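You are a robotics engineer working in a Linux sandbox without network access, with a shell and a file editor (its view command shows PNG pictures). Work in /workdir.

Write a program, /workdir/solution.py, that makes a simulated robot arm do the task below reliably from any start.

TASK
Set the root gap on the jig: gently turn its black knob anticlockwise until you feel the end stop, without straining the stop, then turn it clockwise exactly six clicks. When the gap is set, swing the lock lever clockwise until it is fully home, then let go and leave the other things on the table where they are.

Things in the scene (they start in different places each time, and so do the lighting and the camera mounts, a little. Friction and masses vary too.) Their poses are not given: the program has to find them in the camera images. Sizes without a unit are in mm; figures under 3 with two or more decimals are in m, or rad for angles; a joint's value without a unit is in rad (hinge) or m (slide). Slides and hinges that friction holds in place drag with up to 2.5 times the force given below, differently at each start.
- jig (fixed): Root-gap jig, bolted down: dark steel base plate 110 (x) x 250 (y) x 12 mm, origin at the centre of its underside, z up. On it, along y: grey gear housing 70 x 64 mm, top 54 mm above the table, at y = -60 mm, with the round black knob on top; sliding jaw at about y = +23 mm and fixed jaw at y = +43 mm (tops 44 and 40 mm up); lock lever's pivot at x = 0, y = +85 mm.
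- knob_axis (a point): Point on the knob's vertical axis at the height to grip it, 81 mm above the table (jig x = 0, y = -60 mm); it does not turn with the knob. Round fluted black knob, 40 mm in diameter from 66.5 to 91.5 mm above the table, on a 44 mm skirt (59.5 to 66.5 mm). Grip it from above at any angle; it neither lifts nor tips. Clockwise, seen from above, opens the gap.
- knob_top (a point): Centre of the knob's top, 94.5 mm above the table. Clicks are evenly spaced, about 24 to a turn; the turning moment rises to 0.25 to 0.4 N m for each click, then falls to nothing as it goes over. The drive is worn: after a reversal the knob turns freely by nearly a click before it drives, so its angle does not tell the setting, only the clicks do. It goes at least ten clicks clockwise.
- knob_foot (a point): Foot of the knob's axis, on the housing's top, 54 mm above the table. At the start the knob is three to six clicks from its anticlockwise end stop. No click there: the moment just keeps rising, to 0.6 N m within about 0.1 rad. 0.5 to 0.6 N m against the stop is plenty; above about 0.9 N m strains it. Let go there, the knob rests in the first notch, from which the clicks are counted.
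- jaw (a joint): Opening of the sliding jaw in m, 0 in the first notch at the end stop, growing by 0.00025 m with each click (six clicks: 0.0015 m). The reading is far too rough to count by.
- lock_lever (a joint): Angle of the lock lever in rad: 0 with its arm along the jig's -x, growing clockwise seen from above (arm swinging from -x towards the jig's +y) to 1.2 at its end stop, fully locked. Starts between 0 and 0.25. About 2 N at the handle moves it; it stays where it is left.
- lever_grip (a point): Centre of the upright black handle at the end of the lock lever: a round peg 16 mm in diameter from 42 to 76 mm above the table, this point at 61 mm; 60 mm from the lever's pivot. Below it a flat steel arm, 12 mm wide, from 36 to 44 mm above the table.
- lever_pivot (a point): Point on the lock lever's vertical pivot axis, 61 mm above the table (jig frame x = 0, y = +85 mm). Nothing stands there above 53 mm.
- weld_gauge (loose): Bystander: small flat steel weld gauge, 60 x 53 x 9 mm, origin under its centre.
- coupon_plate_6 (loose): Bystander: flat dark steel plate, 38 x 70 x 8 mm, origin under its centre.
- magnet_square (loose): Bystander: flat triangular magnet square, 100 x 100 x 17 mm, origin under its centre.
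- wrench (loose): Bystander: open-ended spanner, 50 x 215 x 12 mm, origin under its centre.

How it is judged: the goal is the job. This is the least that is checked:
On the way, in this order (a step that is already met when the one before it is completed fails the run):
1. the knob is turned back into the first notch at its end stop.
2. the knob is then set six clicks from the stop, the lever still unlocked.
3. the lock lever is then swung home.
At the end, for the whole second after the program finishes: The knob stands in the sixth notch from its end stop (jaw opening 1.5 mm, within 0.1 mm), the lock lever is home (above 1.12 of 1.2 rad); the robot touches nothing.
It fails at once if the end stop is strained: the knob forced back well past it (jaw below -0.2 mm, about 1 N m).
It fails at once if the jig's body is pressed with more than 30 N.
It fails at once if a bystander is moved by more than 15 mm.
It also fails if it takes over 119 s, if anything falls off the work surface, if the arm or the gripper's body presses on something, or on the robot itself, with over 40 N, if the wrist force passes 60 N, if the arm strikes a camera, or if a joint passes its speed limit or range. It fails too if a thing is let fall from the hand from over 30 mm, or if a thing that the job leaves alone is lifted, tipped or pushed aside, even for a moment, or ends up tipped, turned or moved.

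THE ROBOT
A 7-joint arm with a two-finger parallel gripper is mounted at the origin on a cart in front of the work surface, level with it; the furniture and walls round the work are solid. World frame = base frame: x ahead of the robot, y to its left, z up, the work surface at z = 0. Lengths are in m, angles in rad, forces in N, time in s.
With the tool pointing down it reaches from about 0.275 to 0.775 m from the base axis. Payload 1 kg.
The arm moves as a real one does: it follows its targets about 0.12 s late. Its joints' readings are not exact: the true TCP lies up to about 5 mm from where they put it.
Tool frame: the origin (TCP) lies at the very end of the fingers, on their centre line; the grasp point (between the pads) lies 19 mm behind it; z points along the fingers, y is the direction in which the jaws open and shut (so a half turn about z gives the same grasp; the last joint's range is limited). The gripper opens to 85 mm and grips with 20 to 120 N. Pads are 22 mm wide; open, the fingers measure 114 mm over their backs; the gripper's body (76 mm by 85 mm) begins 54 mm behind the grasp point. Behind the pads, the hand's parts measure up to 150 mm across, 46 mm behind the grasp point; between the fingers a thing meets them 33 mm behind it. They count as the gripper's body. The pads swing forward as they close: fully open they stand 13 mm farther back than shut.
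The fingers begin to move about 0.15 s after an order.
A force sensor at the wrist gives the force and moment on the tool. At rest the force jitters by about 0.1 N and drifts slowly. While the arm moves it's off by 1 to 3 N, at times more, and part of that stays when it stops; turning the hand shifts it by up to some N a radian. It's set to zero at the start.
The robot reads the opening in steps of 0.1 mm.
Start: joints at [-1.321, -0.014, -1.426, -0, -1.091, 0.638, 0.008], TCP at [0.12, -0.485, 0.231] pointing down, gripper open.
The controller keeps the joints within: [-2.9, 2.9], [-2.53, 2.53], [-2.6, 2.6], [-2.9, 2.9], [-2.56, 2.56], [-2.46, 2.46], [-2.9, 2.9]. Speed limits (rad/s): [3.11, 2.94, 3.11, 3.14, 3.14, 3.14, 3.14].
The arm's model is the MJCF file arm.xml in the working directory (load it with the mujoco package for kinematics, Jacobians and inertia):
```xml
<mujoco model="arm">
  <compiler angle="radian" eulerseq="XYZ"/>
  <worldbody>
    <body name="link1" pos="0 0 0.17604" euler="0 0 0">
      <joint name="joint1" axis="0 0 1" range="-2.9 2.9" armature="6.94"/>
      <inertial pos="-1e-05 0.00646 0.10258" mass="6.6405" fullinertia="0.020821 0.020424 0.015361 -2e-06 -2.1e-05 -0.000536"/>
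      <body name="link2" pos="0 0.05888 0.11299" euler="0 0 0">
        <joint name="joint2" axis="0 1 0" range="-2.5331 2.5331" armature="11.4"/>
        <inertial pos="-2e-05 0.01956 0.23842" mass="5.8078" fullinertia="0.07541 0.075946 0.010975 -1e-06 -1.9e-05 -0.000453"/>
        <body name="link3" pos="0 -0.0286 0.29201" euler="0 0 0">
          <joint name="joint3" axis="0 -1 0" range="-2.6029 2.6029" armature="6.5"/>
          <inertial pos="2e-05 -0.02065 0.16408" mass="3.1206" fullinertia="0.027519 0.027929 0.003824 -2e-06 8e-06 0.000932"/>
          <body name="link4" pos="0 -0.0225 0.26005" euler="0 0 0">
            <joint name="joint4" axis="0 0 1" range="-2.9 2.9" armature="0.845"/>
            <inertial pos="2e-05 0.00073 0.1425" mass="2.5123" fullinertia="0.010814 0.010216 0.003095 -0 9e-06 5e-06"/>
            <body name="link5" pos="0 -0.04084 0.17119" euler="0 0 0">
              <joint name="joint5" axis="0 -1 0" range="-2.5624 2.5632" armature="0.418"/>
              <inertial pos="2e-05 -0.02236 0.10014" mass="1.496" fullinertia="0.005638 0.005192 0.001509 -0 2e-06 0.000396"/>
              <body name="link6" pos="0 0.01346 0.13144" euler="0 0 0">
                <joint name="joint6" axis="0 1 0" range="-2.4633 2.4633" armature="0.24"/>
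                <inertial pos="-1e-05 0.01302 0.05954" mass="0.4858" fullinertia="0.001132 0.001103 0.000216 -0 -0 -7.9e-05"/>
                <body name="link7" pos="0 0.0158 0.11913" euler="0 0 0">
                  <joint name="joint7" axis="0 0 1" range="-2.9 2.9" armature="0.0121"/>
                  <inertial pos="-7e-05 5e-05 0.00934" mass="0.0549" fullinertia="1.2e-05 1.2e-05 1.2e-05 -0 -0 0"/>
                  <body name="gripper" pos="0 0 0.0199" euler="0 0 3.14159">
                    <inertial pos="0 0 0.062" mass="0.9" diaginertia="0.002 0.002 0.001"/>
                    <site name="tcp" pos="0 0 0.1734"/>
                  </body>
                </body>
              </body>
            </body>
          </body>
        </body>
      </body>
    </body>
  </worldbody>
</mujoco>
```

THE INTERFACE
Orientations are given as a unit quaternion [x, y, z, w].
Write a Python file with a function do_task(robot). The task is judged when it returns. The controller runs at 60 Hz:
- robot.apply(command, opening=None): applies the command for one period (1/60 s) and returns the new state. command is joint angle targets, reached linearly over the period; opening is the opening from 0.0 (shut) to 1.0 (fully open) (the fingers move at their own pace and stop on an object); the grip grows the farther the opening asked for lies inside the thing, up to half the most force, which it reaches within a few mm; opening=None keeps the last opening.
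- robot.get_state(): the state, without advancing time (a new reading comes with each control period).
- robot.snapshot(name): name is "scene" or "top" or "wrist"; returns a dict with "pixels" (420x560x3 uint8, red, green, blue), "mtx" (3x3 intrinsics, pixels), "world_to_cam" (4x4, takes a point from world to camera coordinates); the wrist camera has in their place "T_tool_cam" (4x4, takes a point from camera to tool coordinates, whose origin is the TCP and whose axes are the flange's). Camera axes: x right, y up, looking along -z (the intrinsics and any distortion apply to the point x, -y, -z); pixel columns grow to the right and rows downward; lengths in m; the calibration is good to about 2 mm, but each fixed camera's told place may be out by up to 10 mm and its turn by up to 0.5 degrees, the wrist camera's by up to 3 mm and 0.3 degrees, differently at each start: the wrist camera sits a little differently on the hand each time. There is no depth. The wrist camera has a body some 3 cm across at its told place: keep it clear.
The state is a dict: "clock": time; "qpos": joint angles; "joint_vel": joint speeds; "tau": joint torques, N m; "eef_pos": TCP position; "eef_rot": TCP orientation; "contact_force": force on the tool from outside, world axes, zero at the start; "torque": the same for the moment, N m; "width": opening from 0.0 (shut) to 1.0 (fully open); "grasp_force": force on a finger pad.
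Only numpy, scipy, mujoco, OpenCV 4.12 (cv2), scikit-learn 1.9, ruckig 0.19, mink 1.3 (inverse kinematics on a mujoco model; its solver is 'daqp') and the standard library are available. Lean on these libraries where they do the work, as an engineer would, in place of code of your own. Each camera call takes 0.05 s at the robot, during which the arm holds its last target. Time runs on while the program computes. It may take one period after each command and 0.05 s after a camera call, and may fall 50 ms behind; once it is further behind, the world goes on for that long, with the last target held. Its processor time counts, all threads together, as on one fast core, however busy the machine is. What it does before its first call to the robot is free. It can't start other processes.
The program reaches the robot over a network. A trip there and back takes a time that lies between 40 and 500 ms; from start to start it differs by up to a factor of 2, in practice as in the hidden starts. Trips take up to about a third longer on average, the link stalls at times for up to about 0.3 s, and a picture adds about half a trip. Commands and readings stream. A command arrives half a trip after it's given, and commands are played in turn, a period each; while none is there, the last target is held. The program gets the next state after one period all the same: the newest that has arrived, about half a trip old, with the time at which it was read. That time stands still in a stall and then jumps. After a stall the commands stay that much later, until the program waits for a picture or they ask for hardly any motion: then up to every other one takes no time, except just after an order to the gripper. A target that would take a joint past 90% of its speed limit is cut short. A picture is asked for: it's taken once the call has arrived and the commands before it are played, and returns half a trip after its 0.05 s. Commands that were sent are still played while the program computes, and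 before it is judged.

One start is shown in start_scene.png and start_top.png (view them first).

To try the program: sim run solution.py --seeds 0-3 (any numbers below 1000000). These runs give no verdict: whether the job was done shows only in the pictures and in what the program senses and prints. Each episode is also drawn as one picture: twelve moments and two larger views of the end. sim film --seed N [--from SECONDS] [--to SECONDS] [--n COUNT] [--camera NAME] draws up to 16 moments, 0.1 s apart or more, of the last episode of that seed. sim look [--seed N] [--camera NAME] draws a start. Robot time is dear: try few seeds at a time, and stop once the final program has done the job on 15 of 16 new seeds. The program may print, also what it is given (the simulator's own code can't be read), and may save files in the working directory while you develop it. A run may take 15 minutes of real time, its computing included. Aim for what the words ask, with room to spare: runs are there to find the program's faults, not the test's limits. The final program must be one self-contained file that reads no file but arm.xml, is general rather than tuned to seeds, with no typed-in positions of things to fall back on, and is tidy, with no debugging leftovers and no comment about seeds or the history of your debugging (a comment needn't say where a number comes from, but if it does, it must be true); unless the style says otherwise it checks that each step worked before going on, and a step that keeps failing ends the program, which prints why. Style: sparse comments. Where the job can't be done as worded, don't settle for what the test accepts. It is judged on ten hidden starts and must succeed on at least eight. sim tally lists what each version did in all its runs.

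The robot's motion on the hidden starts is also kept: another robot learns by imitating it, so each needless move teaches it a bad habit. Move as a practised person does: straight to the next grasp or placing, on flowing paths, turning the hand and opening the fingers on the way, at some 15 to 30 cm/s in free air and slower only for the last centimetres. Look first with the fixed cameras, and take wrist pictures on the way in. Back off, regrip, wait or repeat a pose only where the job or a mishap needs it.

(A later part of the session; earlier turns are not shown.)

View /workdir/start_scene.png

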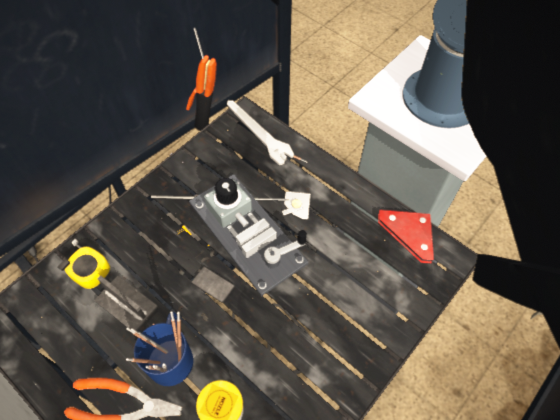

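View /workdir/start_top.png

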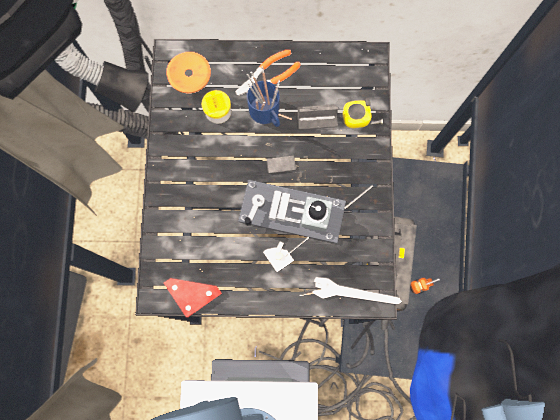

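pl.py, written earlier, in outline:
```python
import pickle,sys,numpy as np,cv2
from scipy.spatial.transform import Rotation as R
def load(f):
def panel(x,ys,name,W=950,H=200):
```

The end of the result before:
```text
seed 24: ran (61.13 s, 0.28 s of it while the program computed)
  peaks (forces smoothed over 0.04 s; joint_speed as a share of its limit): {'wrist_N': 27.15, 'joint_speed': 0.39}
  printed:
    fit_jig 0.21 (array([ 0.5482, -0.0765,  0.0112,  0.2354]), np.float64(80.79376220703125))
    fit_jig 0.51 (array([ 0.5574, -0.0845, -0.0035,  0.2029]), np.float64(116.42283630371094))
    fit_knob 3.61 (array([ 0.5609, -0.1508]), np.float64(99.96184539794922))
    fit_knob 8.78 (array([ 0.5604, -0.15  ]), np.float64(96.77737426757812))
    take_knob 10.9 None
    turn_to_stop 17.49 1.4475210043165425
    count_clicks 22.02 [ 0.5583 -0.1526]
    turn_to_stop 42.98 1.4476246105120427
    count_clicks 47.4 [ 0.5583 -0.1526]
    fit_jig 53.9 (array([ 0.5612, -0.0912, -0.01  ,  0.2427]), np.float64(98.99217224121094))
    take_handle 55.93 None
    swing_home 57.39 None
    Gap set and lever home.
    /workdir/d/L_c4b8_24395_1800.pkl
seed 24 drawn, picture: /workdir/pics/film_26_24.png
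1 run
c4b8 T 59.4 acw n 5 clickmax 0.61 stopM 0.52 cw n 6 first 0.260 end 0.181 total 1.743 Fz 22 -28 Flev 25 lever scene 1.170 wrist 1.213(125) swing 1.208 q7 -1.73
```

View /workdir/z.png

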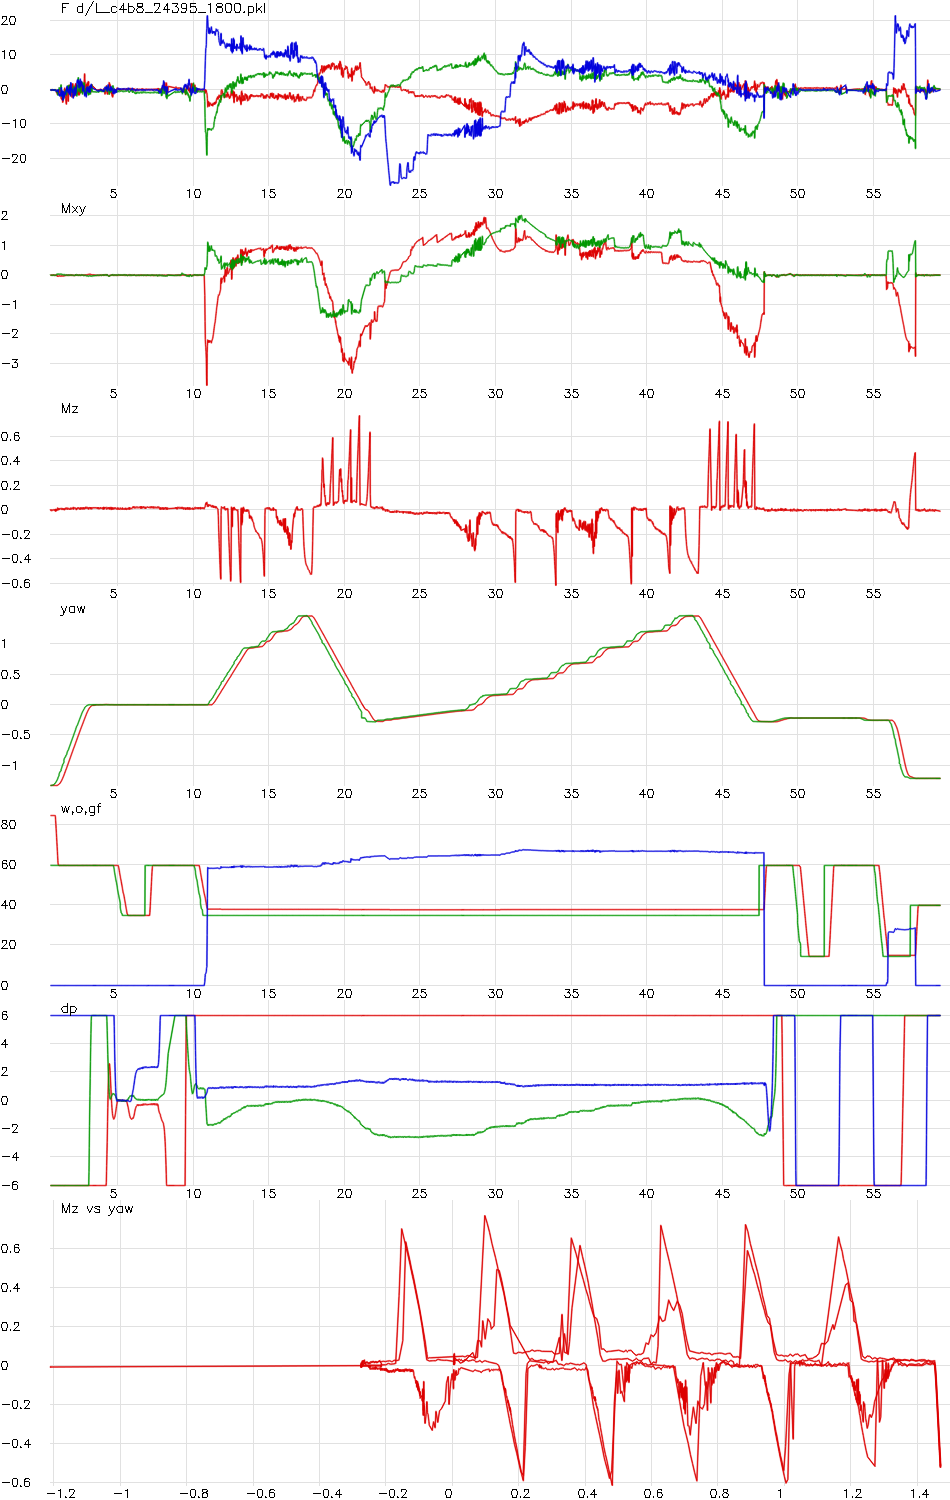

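```bash
cd /workdir; python - <<'E'
from pl import *;import glob
from solution import *
ims=[]
for f in glob.glob('d/L_*')+sorted(glob.glob('old/L_*_24[0-3]*')):
    d=load(f);k=(d['gf']>10)&(d['w']<20)
    if not k.any(): continue
    i=k.argmax();y=d['yaw'][k];F=d['F'][k]-d['F'][i-25];a=-y+np.pi/2
    push=(d['M'][k,2]-d['M'][i-25,2])/.06-(-np.cos(a)*F[:,0]+np.sin(a)*F[:,1])
    ims.append(panel(y[0]-y,[push],f,H=300))
cv2.imwrite('z.png',np.vstack([np.hstack(ims[i:i+2]) for i in range(0,8,2)]))
E
cat solution.py
```

View /workdir/z.png

```text
"""Set the root gap on the jig by feel, then swing its lock lever home."""
import cv2
import mink
import mujoco
import numpy as np
from ruckig import InputParameter, Ruckig, Trajectory
from scipy.interpolate import BPoly
from scipy.ndimage import map_coordinates
from scipy.optimize import minimize
from scipy.spatial.transform import Rotation

DT = 1 / 60
FULL_OPENING = 0.085

KNOB = np.array([0.0, -0.060])  # jig frame
PIVOT = np.array([0.0, 0.085])
KNOB_TOP = 0.0945
CAP_RADIUS = 0.006
LEVER_LENGTH = 0.060
LEVER_HOME = 1.2
CLICK = 2 * np.pi / 24
CLICKS_WANTED = 6
CLICKS_AT_LEAST = 3  # between the start and the end stop

# The end stop begins where the next click would. A click can stick to over
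# 0.6 N m, so the two are told apart by how steeply the moment rises.
STOP_SLOPE = 32.0  # N m/rad
CLICK_SLOPE = 7.0

LOOK_Z, KNOB_Z, HANDLE_Z = 0.160, 0.069, 0.053
OPEN, KNOB_SHUT, HANDLE_SHUT = 0.060, 0.035, 0.0145
TRIES = 3
WRIST_CAMERA_TRIM = np.array([0.0, 0.0017, 0.0])  # measured hand-eye offset, tool frame


class Failure(Exception):
    pass


def turn2d(angle):
    c, s = np.cos(angle), np.sin(angle)
    return np.array([[c, -s], [s, c]])


def lever_direction(angle):
    return np.array([-np.cos(angle), np.sin(angle)])


# ---------------------------------------------------------------- vision

class View:
    def __init__(self, shot, world_to_cam=None, through_shadows=False):
        self.mtx = shot["mtx"]
        self.world_to_cam = shot["world_to_cam"] if world_to_cam is None else world_to_cam
        self.grey = cv2.GaussianBlur(shot["pixels"].min(axis=2).astype(np.float32), (0, 0), 0.7)
        if through_shadows:
            self.grey = 100 * np.log(self.grey + 10)

    def sample(self, xy, z):
        points = np.concatenate([xy, np.broadcast_to(z, xy.shape[:-1])[..., None]], axis=-1)
        p = points @ self.world_to_cam[:3, :3].T + self.world_to_cam[:3, 3]
        col = self.mtx[0, 2] - self.mtx[0, 0] * p[..., 0] / p[..., 2]
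        row = self.mtx[1, 2] + self.mtx[1, 1] * p[..., 1] / p[..., 2]
        return map_coordinates(self.grey, [row, col], order=1, mode="nearest")


def grid(xs, ys):
    return np.stack(np.meshgrid(xs, ys, indexing="ij"), axis=-1)


def jig_template(xy):
    x, y = xy[..., 0], xy[..., 1]
    t = np.zeros(x.shape, np.float32)
    t[(abs(x) < 0.034) & (abs(y - KNOB[1]) < 0.031)] = 1
    t[(abs(x) < 0.033) & (y > 0.016) & (y < 0.050)] = 1
    t[np.linalg.norm(xy - PIVOT, axis=-1) < 0.013] = 1
    t[np.linalg.norm(xy - KNOB, axis=-1) < 0.021] = -1
    plate = (abs(x) < 0.050) & (abs(y) < 0.115)
    t[plate] -= t[plate].mean()
    return t / np.abs(t).sum()


def search_jig(view):
    """Best (x, y, yaw) of the jig's bright and dark pattern within the arm's reach."""
    step, half = 0.004, 32
    table = grid(np.arange(0.2, 0.9, step), np.arange(-0.45, 0.45, step))
    plan = view.sample(table, 0.05)
    span = np.arange(-half, half + 1) * step
    patch = grid(span, span)
    found = []
    for yaw in np.radians(np.arange(-180, 180, 5)):
        match = cv2.matchTemplate(plan, jig_template(patch @ turn2d(yaw)), cv2.TM_CCORR)
        i, j = np.unravel_index(match.argmax(), match.shape)
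        found.append((match[i, j], *table[i + half, j + half], yaw))
    return np.array(max(found)[1:])


def circle_edge(centre, radius, z, n):
    """Rows of x, y, z and the normal that points from bright to dark."""
    a = np.linspace(0, 2 * np.pi, n, endpoint=False)
    normal = np.column_stack([np.cos(a), np.sin(a)])
    return np.column_stack([centre + radius * normal, np.full(n, z), normal])


def line_edge(start, end, z, normal, n):
    return np.column_stack([np.linspace(start, end, n), np.full(n, z), np.tile(normal, (n, 1))])


def jig_edges(lever):
    along = lever_direction(lever)
    across = np.array([along[1], -along[0]])
    edges = [circle_edge(KNOB, CAP_RADIUS, KNOB_TOP, 32), circle_edge(PIVOT, 0.0145, 0.047, 32),
             line_edge((-0.03, 0.015), (0.03, 0.015), 0.044, (0, -1), 10),
             line_edge((-0.03, 0.051), (0.03, 0.051), 0.040, (0, 1), 10)]
    for side in (across, -across):
        root = PIVOT + 0.006 * side
        edges.append(line_edge(root + 0.018 * along, root + 0.050 * along, 0.043, side, 12))
    return np.vstack(edges)


def contrast(view, edges, origin, yaw, gap):
    xy = edges[:, :2] @ turn2d(yaw).T + origin
    step = gap * edges[:, 3:] @ turn2d(yaw).T
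    inner, outer = view.sample(np.stack([xy - step, xy + step]), edges[:, 2])
    return np.mean(inner - outer)


def maximise(score, start, steps):
    simplex = np.vstack([np.zeros(len(start)), np.eye(len(start))])
    fit = minimize(lambda u: -score(start + u * steps), simplex[0], method="Nelder-Mead",
                   options=dict(initial_simplex=simplex, xatol=0.02, fatol=0.05))
    return start + fit.x * steps, -fit.fun


def fit_jig(view, starts):
    """(x, y, yaw, lever angle) of the jig, and the contrast along its outline."""
    def score(p):
        return contrast(view, jig_edges(p[3]), p[:2], p[2], 0.0025)

    return maximise(score, max(starts, key=score), np.array([0.002, 0.002, 0.03, 0.05]))


def fit_knob(view, guess):
    """Centre of the bright cap on the black knob, and the contrast along its rim."""
    span = np.arange(-50, 51) * 0.001
    area = grid(span, span) + guess
    radius = np.linalg.norm(grid(span[33:-33], span[33:-33]), axis=-1)
    cap, ring = radius < CAP_RADIUS, (radius > 0.008) & (radius < 0.017)
    template = (cap / cap.sum() - 1.5 * ring / ring.sum()).astype(np.float32)
    match = cv2.filter2D(view.sample(area, KNOB_TOP), -1, template)
    start = area[np.unravel_index(match.argmax(), match.shape)]
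    rim = circle_edge(np.zeros(2), CAP_RADIUS, KNOB_TOP, 48)
    return maximise(lambda p: contrast(view, rim, p, 0.0, 0.001), start, np.full(2, 0.0005))


def find_jig(robot):
    for _ in range(TRIES):
        clear = []
        for name in ("top", "scene"):
            view = View(robot.snapshot(name))
            rough = search_jig(view)
            pose, quality = fit_jig(view, [np.append(rough, a) for a in np.linspace(0, 0.25, 6)])
            if quality > 50:
                clear.append(pose)
        if clear and np.all(np.ptp(clear, axis=0) < [0.05, 0.05, 0.08, 0.15]):
            return np.mean(clear, axis=0)
    raise Failure("the fixed cameras do not show the jig clearly")


# ---------------------------------------------------------------- motion

def profile(distance, speed, accel, jerk):
    """Distance covered at each period of a jerk-limited move from rest to rest."""
    request, path = InputParameter(1), Trajectory(1)
    request.target_position = [distance]
    request.max_velocity, request.max_acceleration, request.max_jerk = [speed], [accel], [jerk]
    Ruckig(1).calculate(request, path)
    n = max(int(np.ceil(path.duration / DT)), 1)
    return np.array([path.at_time(t)[0][0] for t in np.linspace(0, path.duration, n + 1)[1:]])


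class Arm:
    """The hand points down; a pose is (x, y, z, yaw of the tool's x axis)."""

    def __init__(self, robot):
        model = mujoco.MjModel.from_xml_path("arm.xml")
        self.robot = robot
        self.ik = mink.Configuration(model)
        self.reach = mink.FrameTask("tcp", "site", position_cost=1.0, orientation_cost=0.3)
        self.stay = mink.PostureTask(model, cost=1e-3)
        self.state = robot.get_state()
        self.ik.update(self.state["qpos"])
        self.target = self.pose
        self.opening = FULL_OPENING
        self.tare()

    @property
    def tool(self):
        t = np.eye(4)
        t[:3, :3] = Rotation.from_quat(self.state["eef_rot"]).as_matrix()
        t[:3, 3] = self.state["eef_pos"]
        return t

    @property
    def pose(self):
        t = self.tool
        return np.append(t[:3, 3], np.arctan2(t[1, 0], t[0, 0]))

    @property
    def width(self):
        return self.state["width"] * FULL_OPENING

    @property
    def force(self):
        return self.state["contact_force"] - self.zero_force

    @property
    def moment(self):
        return self.state["torque"][2] - self.zero_moment

    def tare(self):
        self.zero_force = np.array(self.state["contact_force"])
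        self.zero_moment = self.state["torque"][2]

    def give(self):
        """One period's shift of the target, yielding to the force on the hand."""
        slack = np.array([4.0, 4.0, 7.0])
        excess = self.force - np.clip(self.force, -slack, slack)
        return np.append(excess * [2e-4, 2e-4, 1e-4] * DT, 0)

    def step(self, pose=None):
        if pose is not None:
            self.target = np.array(pose)
            down = mink.SO3.from_rpy_radians(np.pi, 0.0, pose[3])
            self.reach.set_target(mink.SE3.from_rotation_and_translation(down, self.target[:3]))
            self.stay.set_target(self.ik.q)
            for _ in range(2):
                move = mink.solve_ik(self.ik, [self.reach, self.stay], 1.0, "daqp", limits=[])
                self.ik.integrate_inplace(move, 1.0)
        self.state = self.robot.apply(self.ik.q, self.opening / FULL_OPENING)

    def hold(self, seconds):
        for _ in range(round(seconds / DT)):
            self.step()

    def move(self, *poses, speed=0.28, guarded=True):
        """Follow the Bezier curve from the present target; poses[-1] is its end."""
        points = BPoly(np.array([self.target, *poses])[:, None], [0, 1])(np.linspace(0, 1, 200))
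        pieces = np.linalg.norm(np.diff(points, axis=0) * [1, 1, 1, 0.1], axis=1)
        length = np.append(0, np.cumsum(pieces))
        for covered in profile(length[-1], speed, 0.6, 2.5):
            self.step([np.interp(covered, length, c) for c in points.T])
            if guarded and np.linalg.norm(self.force) > 20:
                raise Failure("the hand met something on its way")

    def grip(self, opening, diameter, rise):
        """Close softly on a fixed round thing, rising as the pads swing forward."""
        n = 36
        for i, width in enumerate(np.linspace(self.opening, opening, n)):
            self.opening = width
            self.step(self.target + [0, 0, rise / n, 0])
            if i == n // 2:
                self.tare()
        for _ in range(90):
            self.step(self.target + self.give())
            if self.state["grasp_force"] > 10 and abs(self.width - diameter) < 0.003:
                return
        raise Failure(f"the fingers closed to {self.width * 1000:.0f} mm, not {diameter * 1000:.0f}")

    def release(self, opening):
        clear = min(self.width + 0.004, opening - 0.001)
        self.opening = opening
        for _ in range(120):
            self.step()
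            if self.width > clear:
                return
        raise Failure("the fingers did not open")

    def wrist_view(self):
        self.hold(0.1)
        shot = self.robot.snapshot("wrist")
        self.step()
        mount = np.array(shot["T_tool_cam"])
        mount[:3, 3] += WRIST_CAMERA_TRIM
        return View(shot, np.linalg.inv(self.tool @ mount), through_shadows=True)


def above(pose, z):
    return np.array([pose[0], pose[1], z, pose[3]])


def next_speed(speed, room, top, accel):
    """Speed for the next period, such that the motion can end within `room`."""
    room = max(room, 0.0)
    return min(top, speed + accel * DT, np.sqrt(2 * accel * room), 15 * room)


# ---------------------------------------------------------------- knob

class Turn:
    """One turn of the held knob. Angles and moments count positive in its direction."""

    def __init__(self, arm, sign):
        self.arm, self.sign = arm, sign
        self.speed = self.idle_moment = 0.0
        self.onsets = []  # angles at which the moment began to rise
        self.poses = [arm.pose]
        self.trace = [(sign * arm.pose[3], -sign * arm.moment)]
        self.deadline = arm.state["clock"] + 30

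    @property
    def angle(self):
        return self.trace[-1][0]

    @property
    def moment(self):
        return self.trace[-1][1] - self.idle_moment

    def advance(self, limit, top_speed):
        arm = self.arm
        room = limit - self.sign * arm.target[3]
        creep = 0.008 if room > -0.012 else 0.0  # takes up the wrist's sag under load
        self.speed = max(creep, next_speed(self.speed, room, top_speed, 2.5))
        clock = arm.state["clock"]
        arm.step(arm.target + arm.give() + [0, 0, 0, self.sign * self.speed * DT])
        if arm.state["clock"] > self.deadline:
            raise Failure("turning the knob took too long")
        if arm.state["clock"] > clock:
            self.poses.append(arm.pose)
            self.trace.append((self.sign * self.poses[-1][3], -self.sign * arm.moment))
            self.watch_for_onset()

    def watch_for_onset(self):
        angles, moments = np.array(self.trace[-150:]).T
        before = moments[(angles > self.angle - 0.075) & (angles < self.angle - 0.03)]
        if len(before) < 3 or np.ptp(before) > 0.05 or abs(before.mean()) > 0.15:
            return
        self.idle_moment = before.mean()
        level = self.idle_moment + 0.1
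        fresh = not self.onsets or self.angle - self.onsets[-1] > 0.75 * CLICK
        if fresh and moments[-2] < level <= moments[-1] and angles[-1] - angles[-2] < 0.025:
            self.onsets.append(np.interp(level, moments[-2:], angles[-2:]) - 0.009)

    def next_onset(self, angle):
        return self.onsets[-1] + CLICK * np.ceil((angle - self.onsets[-1]) / CLICK)

    def axis(self):
        """The point that the hand has turned about."""
        poses = np.array(self.poses)
        basis = np.column_stack([np.ones(len(poses)), np.exp(1j * poses[:, 3])])
        centre = np.linalg.lstsq(basis, poses[:, 0] + 1j * poses[:, 1], rcond=None)[0][0]
        return np.array([centre.real, centre.imag])


def take_knob(arm, guess, yaw):
    look = np.array([*(guess - turn2d(yaw) @ [0.045, 0]), LOOK_Z, yaw])
    arm.opening = OPEN
    arm.move(above((arm.target + look) / 2, arm.target[2] + 0.06), look)
    for attempt in range(TRIES):
        centre, quality = fit_knob(arm.wrist_view(), guess)
        try:
            if quality < 40:
                raise Failure("the wrist camera does not show the knob clearly")
            grasp = np.array([*centre, KNOB_Z, yaw])
            arm.move(above(grasp, 0.145), above(grasp, 0.125), grasp, speed=0.18)
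            arm.grip(KNOB_SHUT, diameter=0.039, rise=0.003)
            return
        except Failure:
            arm.release(OPEN)
            aside = look + [*(turn2d(yaw) @ [-0.015 * (attempt + 1), 0]), 0, 0]
            arm.move(above(arm.target, LOOK_Z), aside, guarded=False)
            if attempt == TRIES - 1:
                raise


def turn_to_stop(arm, sure_clicks):
    """Turn anticlockwise to the end stop; returns the yaw at which it begins.

    Readings come late, so the wrist is never sent farther than a stop could bear.
    """
    turn = Turn(arm, +1)
    start = turn.angle
    earliest = start + sure_clicks * CLICK - 0.04
    while turn.angle < start + 8 * CLICK:
        angle, moment = turn.angle, turn.moment
        limit = max(earliest, angle + (0.6 - moment) / STOP_SLOPE)
        if turn.onsets:
            onset = turn.next_onset(angle - 0.15)
            depth = angle - onset
            steep = moment > 0.45 and depth < 0.035
            no_click = moment > 0.85 or (moment > 0.6 and depth > 0.125)
            if angle > earliest and (steep or no_click):
                return onset
            limit = max(limit, turn.next_onset(earliest) + 0.45 / STOP_SLOPE)
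            if depth < 0 and moment < 0.3:
                limit = max(limit, onset + 0.45 / STOP_SLOPE)
            elif depth > 0.02 and moment < 0.04 + 11 * depth and (moment > 0.1 or depth > 0.06):
                limit = max(limit, angle + (0.9 - moment) / CLICK_SLOPE)
        if moment > 1.0:
            raise Failure("the knob jams when turned anticlockwise")
        turn.advance(limit, 0.4)
    raise Failure("no end stop was felt")


def count_clicks(arm, stop_yaw):
    """Turn clockwise into the wanted notch; returns the knob's axis, or None if unsure."""
    turn = Turn(arm, -1)
    first = -stop_yaw + 0.8 * CLICK  # onset of the first click, until one has been felt
    goal = first + 2 * CLICK
    while turn.angle < goal - 0.015:
        if turn.onsets:
            # Clicks that passed during a stall of the link are counted by their spacing.
            first = turn.next_onset(first - CLICK / 2)
            goal = first + (CLICKS_WANTED - 0.25) * CLICK
        if turn.moment > 1.1:
            raise Failure("the knob jams when turned clockwise")
        turn.advance(min(goal, turn.angle + CLICK), 0.45)

    angles, moments = np.array(turn.trace).T
    clicks = (angles - first) / CLICK
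    felt = set(np.floor(clicks[moments > turn.idle_moment + 0.15] + 0.2))
    unseen = set(np.round((clicks[1:] + clicks[:-1])[np.diff(angles) > 0.05] / 2 - 0.25))
    wanted = set(range(CLICKS_WANTED))
    if felt <= wanted <= felt | unseen and abs(turn.moment) < 0.15:
        return turn.axis()
    return None


def set_gap(arm):
    for sure_clicks in (CLICKS_AT_LEAST, 0):
        axis = count_clicks(arm, turn_to_stop(arm, sure_clicks))
        if axis is not None:
            return axis
    raise Failure("the clicks could not be counted")


# ---------------------------------------------------------------- lever

class Lever:
    def __init__(self, knob_axis, jig_yaw, angle):
        self.pivot = knob_axis + turn2d(jig_yaw) @ (PIVOT - KNOB)
        self.jig_yaw, self.start = jig_yaw, angle

    def grasp(self, angle):
        handle = self.pivot + LEVER_LENGTH * lever_direction(angle - self.jig_yaw)
        return np.array([*handle, HANDLE_Z, self.jig_yaw - angle])

    def angle_at(self, pose):
        x, y = (pose[:2] - self.pivot) @ turn2d(self.jig_yaw)
        return np.arctan2(y, -x)

    def look_again(self, view):
        origin = self.pivot - turn2d(self.jig_yaw) @ PIVOT
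        span = np.arange(-5, 6) * 0.004
        starts = [np.array([*(origin + shift), self.jig_yaw, angle])
                  for shift in grid(span, span).reshape(-1, 2) for angle in np.arange(0, 1, 0.1)]
        (*origin, self.jig_yaw, self.start), _ = fit_jig(view, starts)
        self.pivot = origin + turn2d(self.jig_yaw) @ PIVOT


def take_handle(arm, lever):
    for attempt in range(TRIES):
        grasp = lever.grasp(lever.start)
        lift = [above(arm.target, 0.145)] * 2 if attempt == 0 else []
        try:
            arm.move(*lift, above(grasp, 0.135), above(grasp, 0.125), grasp, speed=0.22)
            arm.grip(HANDLE_SHUT, diameter=0.016, rise=0.0005)
            return
        except Failure:
            arm.release(OPEN)
            arm.move(above(arm.target, 0.14), guarded=False)
            if attempt == TRIES - 1:
                raise
            lever.look_again(arm.wrist_view())


def swing_home(arm, lever):
    """Swing the held lever, creeping over the last bit until its stop is felt."""
    angle, speed = lever.start, 0.0
    offset = arm.target - lever.grasp(angle)
    pushes = [0.0] * 4
    for _ in range(round(8 / DT)):
        reached = lever.angle_at(arm.pose)
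        ahead = np.array([*lever_direction(reached - lever.jig_yaw + np.pi / 2), 0, 0])
        pushes.append(arm.moment / LEVER_LENGTH - arm.force @ ahead[:3])
        push = np.mean(pushes[-4:])
        if push > 10 and reached > LEVER_HOME - 0.1:
            return
        if push > 25 or angle > LEVER_HOME + 0.3:
            break
        creep = next_speed(speed, reached + 0.13 - angle, 0.12, 3.0)
        speed = max(creep, next_speed(speed, LEVER_HOME - 0.02 - angle, 1.2, 3.0))
        angle += speed * DT
        give = arm.give()
        offset += give - (give @ ahead) * ahead
        arm.step(lever.grasp(angle) + offset)
    raise Failure(f"the lever did not meet its end stop (it is at {reached:.2f} rad)")


def set_and_lock(arm):
    *origin, jig_yaw, lever_angle = find_jig(arm.robot)
    try:
        # The yaw leaves the last joint room for the longest turn back.
        take_knob(arm, origin + turn2d(jig_yaw) @ KNOB, np.clip(jig_yaw, -0.8, 0.2))
        lever = Lever(set_gap(arm), jig_yaw, lever_angle)
        arm.release(OPEN)
        take_handle(arm, lever)
        swing_home(arm, lever)
    finally:
        if arm.target[2] < 0.1:
            arm.release(min(arm.width + 0.025, FULL_OPENING))
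            arm.move(above(arm.target, 0.13), speed=0.2, guarded=False)


def do_task(robot):
    try:
        set_and_lock(Arm(robot))
        print("Gap set and lever home.")
    except Failure as failure:
        print(f"Stopped: {failure}.")
```

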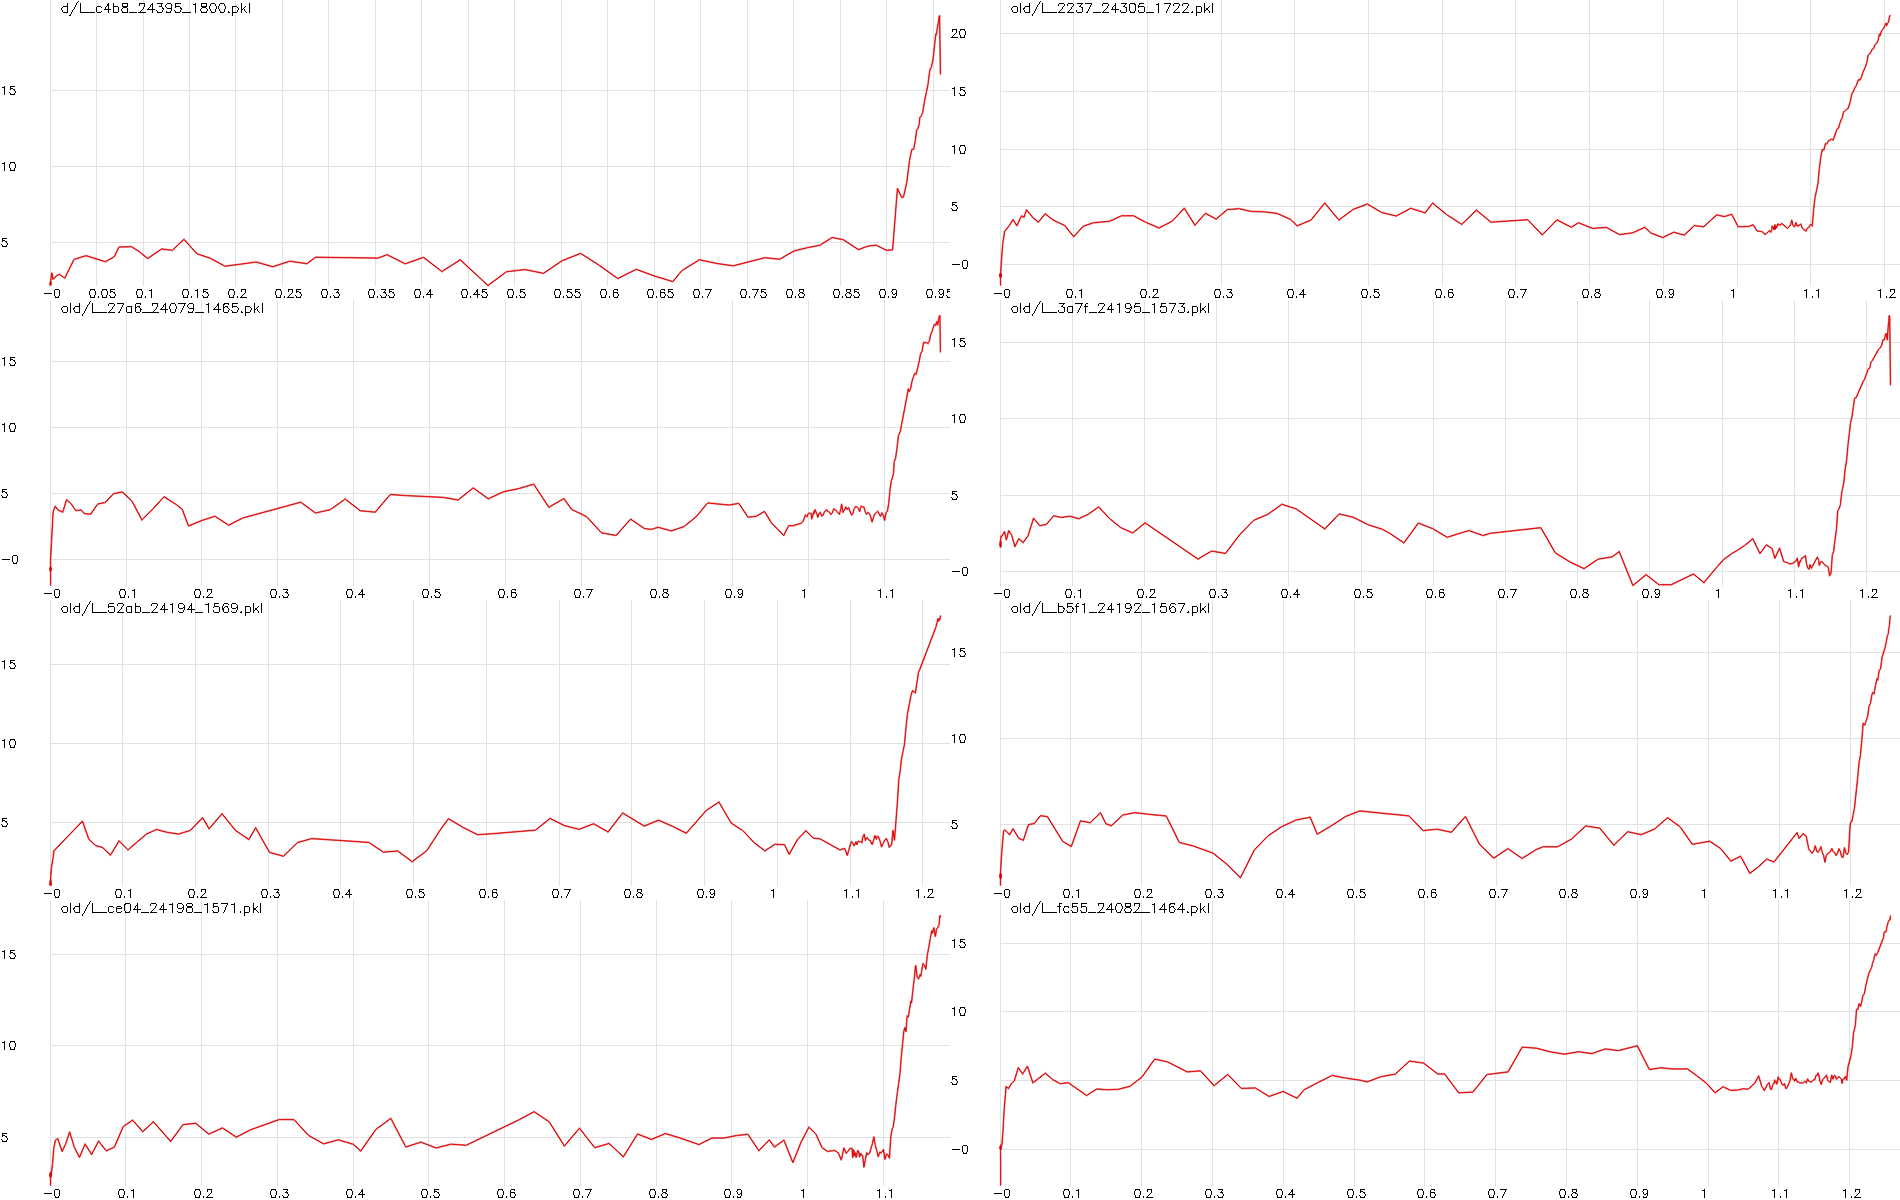

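```bash
cd /workdir; python - <<'E'
s=open('solution.py').read()
s=s.replace("depth > 0.125","depth > 0.135")
s=s.replace('''abs(turn.moment) < 0.15:
        return turn.axis()''','''abs(turn.moment) < 0.15:
        print(f"Gap set: end stop met with {-moments.min():.2f} N m, {len(felt)} clicks felt.")
        return turn.axis()''')
s=s.replace('''LEVER_HOME - 0.1:
            return''','''LEVER_HOME - 0.1:
            print(f"Lever home: its stop was felt with the hand at {reached:.2f} rad.")
            return''')
s=s.replace('''        print("Gap set and lever home.")
''','')
s=s.replace("np.arange(0.2, 0.9, step)","np.arange(0.2, 0.9, step)")
open('solution.py','w').write(s)
E
sim run solution.py --seeds 100-107
```

```text
seed 100: ran (27.42 s)
  peaks (forces smoothed over 0.04 s; joint_speed as a share of its limit): {'wrist_N': 22.46, 'joint_speed': 0.38}
  printed:
    Gap set: end stop met with 0.52 N m, 6 clicks felt.
    Lever home: its stop was felt with the hand at 1.21 rad.
seed 101: ran (26.68 s)
  peaks (forces smoothed over 0.04 s; joint_speed as a share of its limit): {'wrist_N': 20.32, 'joint_speed': 0.4}
  printed:
    Gap set: end stop met with 0.62 N m, 6 clicks felt.
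    Lever home: its stop was felt with the hand at 1.22 rad.
seed 102: ran (29.34 s)
  peaks (forces smoothed over 0.04 s; joint_speed as a share of its limit): {'wrist_N': 23.56, 'joint_speed': 0.39}
  printed:
    Gap set: end stop met with 0.76 N m, 6 clicks felt.
    Lever home: its stop was felt with the hand at 1.22 rad.
seed 103: ran (31.21 s)
  peaks (forces smoothed over 0.04 s; joint_speed as a share of its limit): {'wrist_N': 35.82, 'joint_speed': 0.41}
  printed:
    Gap set: end stop met with 0.71 N m, 6 clicks felt.
    Lever home: its stop was felt with the hand at 1.22 rad.
seed 104: ran (24.19 s)
  peaks (forces smoothed over 0.04 s; joint_speed as a share of its limit): {'wrist_N': 18.95, 'joint_speed': 0.38}
  printed:
    Gap set: end stop met with 0.55 N m, 6 clicks felt.
    Lever home: its stop was felt with the hand at 1.23 rad.
seed 105: ran (26.54 s)
  peaks (forces smoothed over 0.04 s; joint_speed as a share of its limit): {'wrist_N': 30.69, 'joint_speed': 0.39}
  printed:
    Gap set: end stop met with 0.59 N m, 6 clicks felt.
    Lever home: its stop was felt with the hand at 1.20 rad.
seed 106: ran (32.3 s)
  peaks (forces smoothed over 0.04 s; joint_speed as a share of its limit): {'wrist_N': 29.4, 'joint_speed': 0.4}
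  printed:
    Gap set: end stop met with 0.58 N m, 6 clicks felt.
    Lever home: its stop was felt with the hand at 1.20 rad.
seed 107: ran (22.87 s)
  peaks (forces smoothed over 0.04 s; joint_speed as a share of its limit): {'wrist_N': 20.53, 'joint_speed': 0.4}
  printed:
    Gap set: end stop met with 0.50 N m, 6 clicks felt.
    Lever home: its stop was felt with the hand at 1.22 rad.
seed 100 drawn, picture: /workdir/pics/film_34_100.png
seed 101 drawn, picture: /workdir/pics/film_34_101.png
seed 102 drawn, picture: /workdir/pics/film_34_102.png
seed 103 drawn, picture: /workdir/pics/film_34_103.png
seed 104 drawn, picture: /workdir/pics/film_34_104.png
seed 105 drawn, picture: /workdir/pics/film_34_105.png
seed 106 drawn, picture: /workdir/pics/film_34_106.png
seed 107 drawn, picture: /workdir/pics/film_34_107.png
8 run
```

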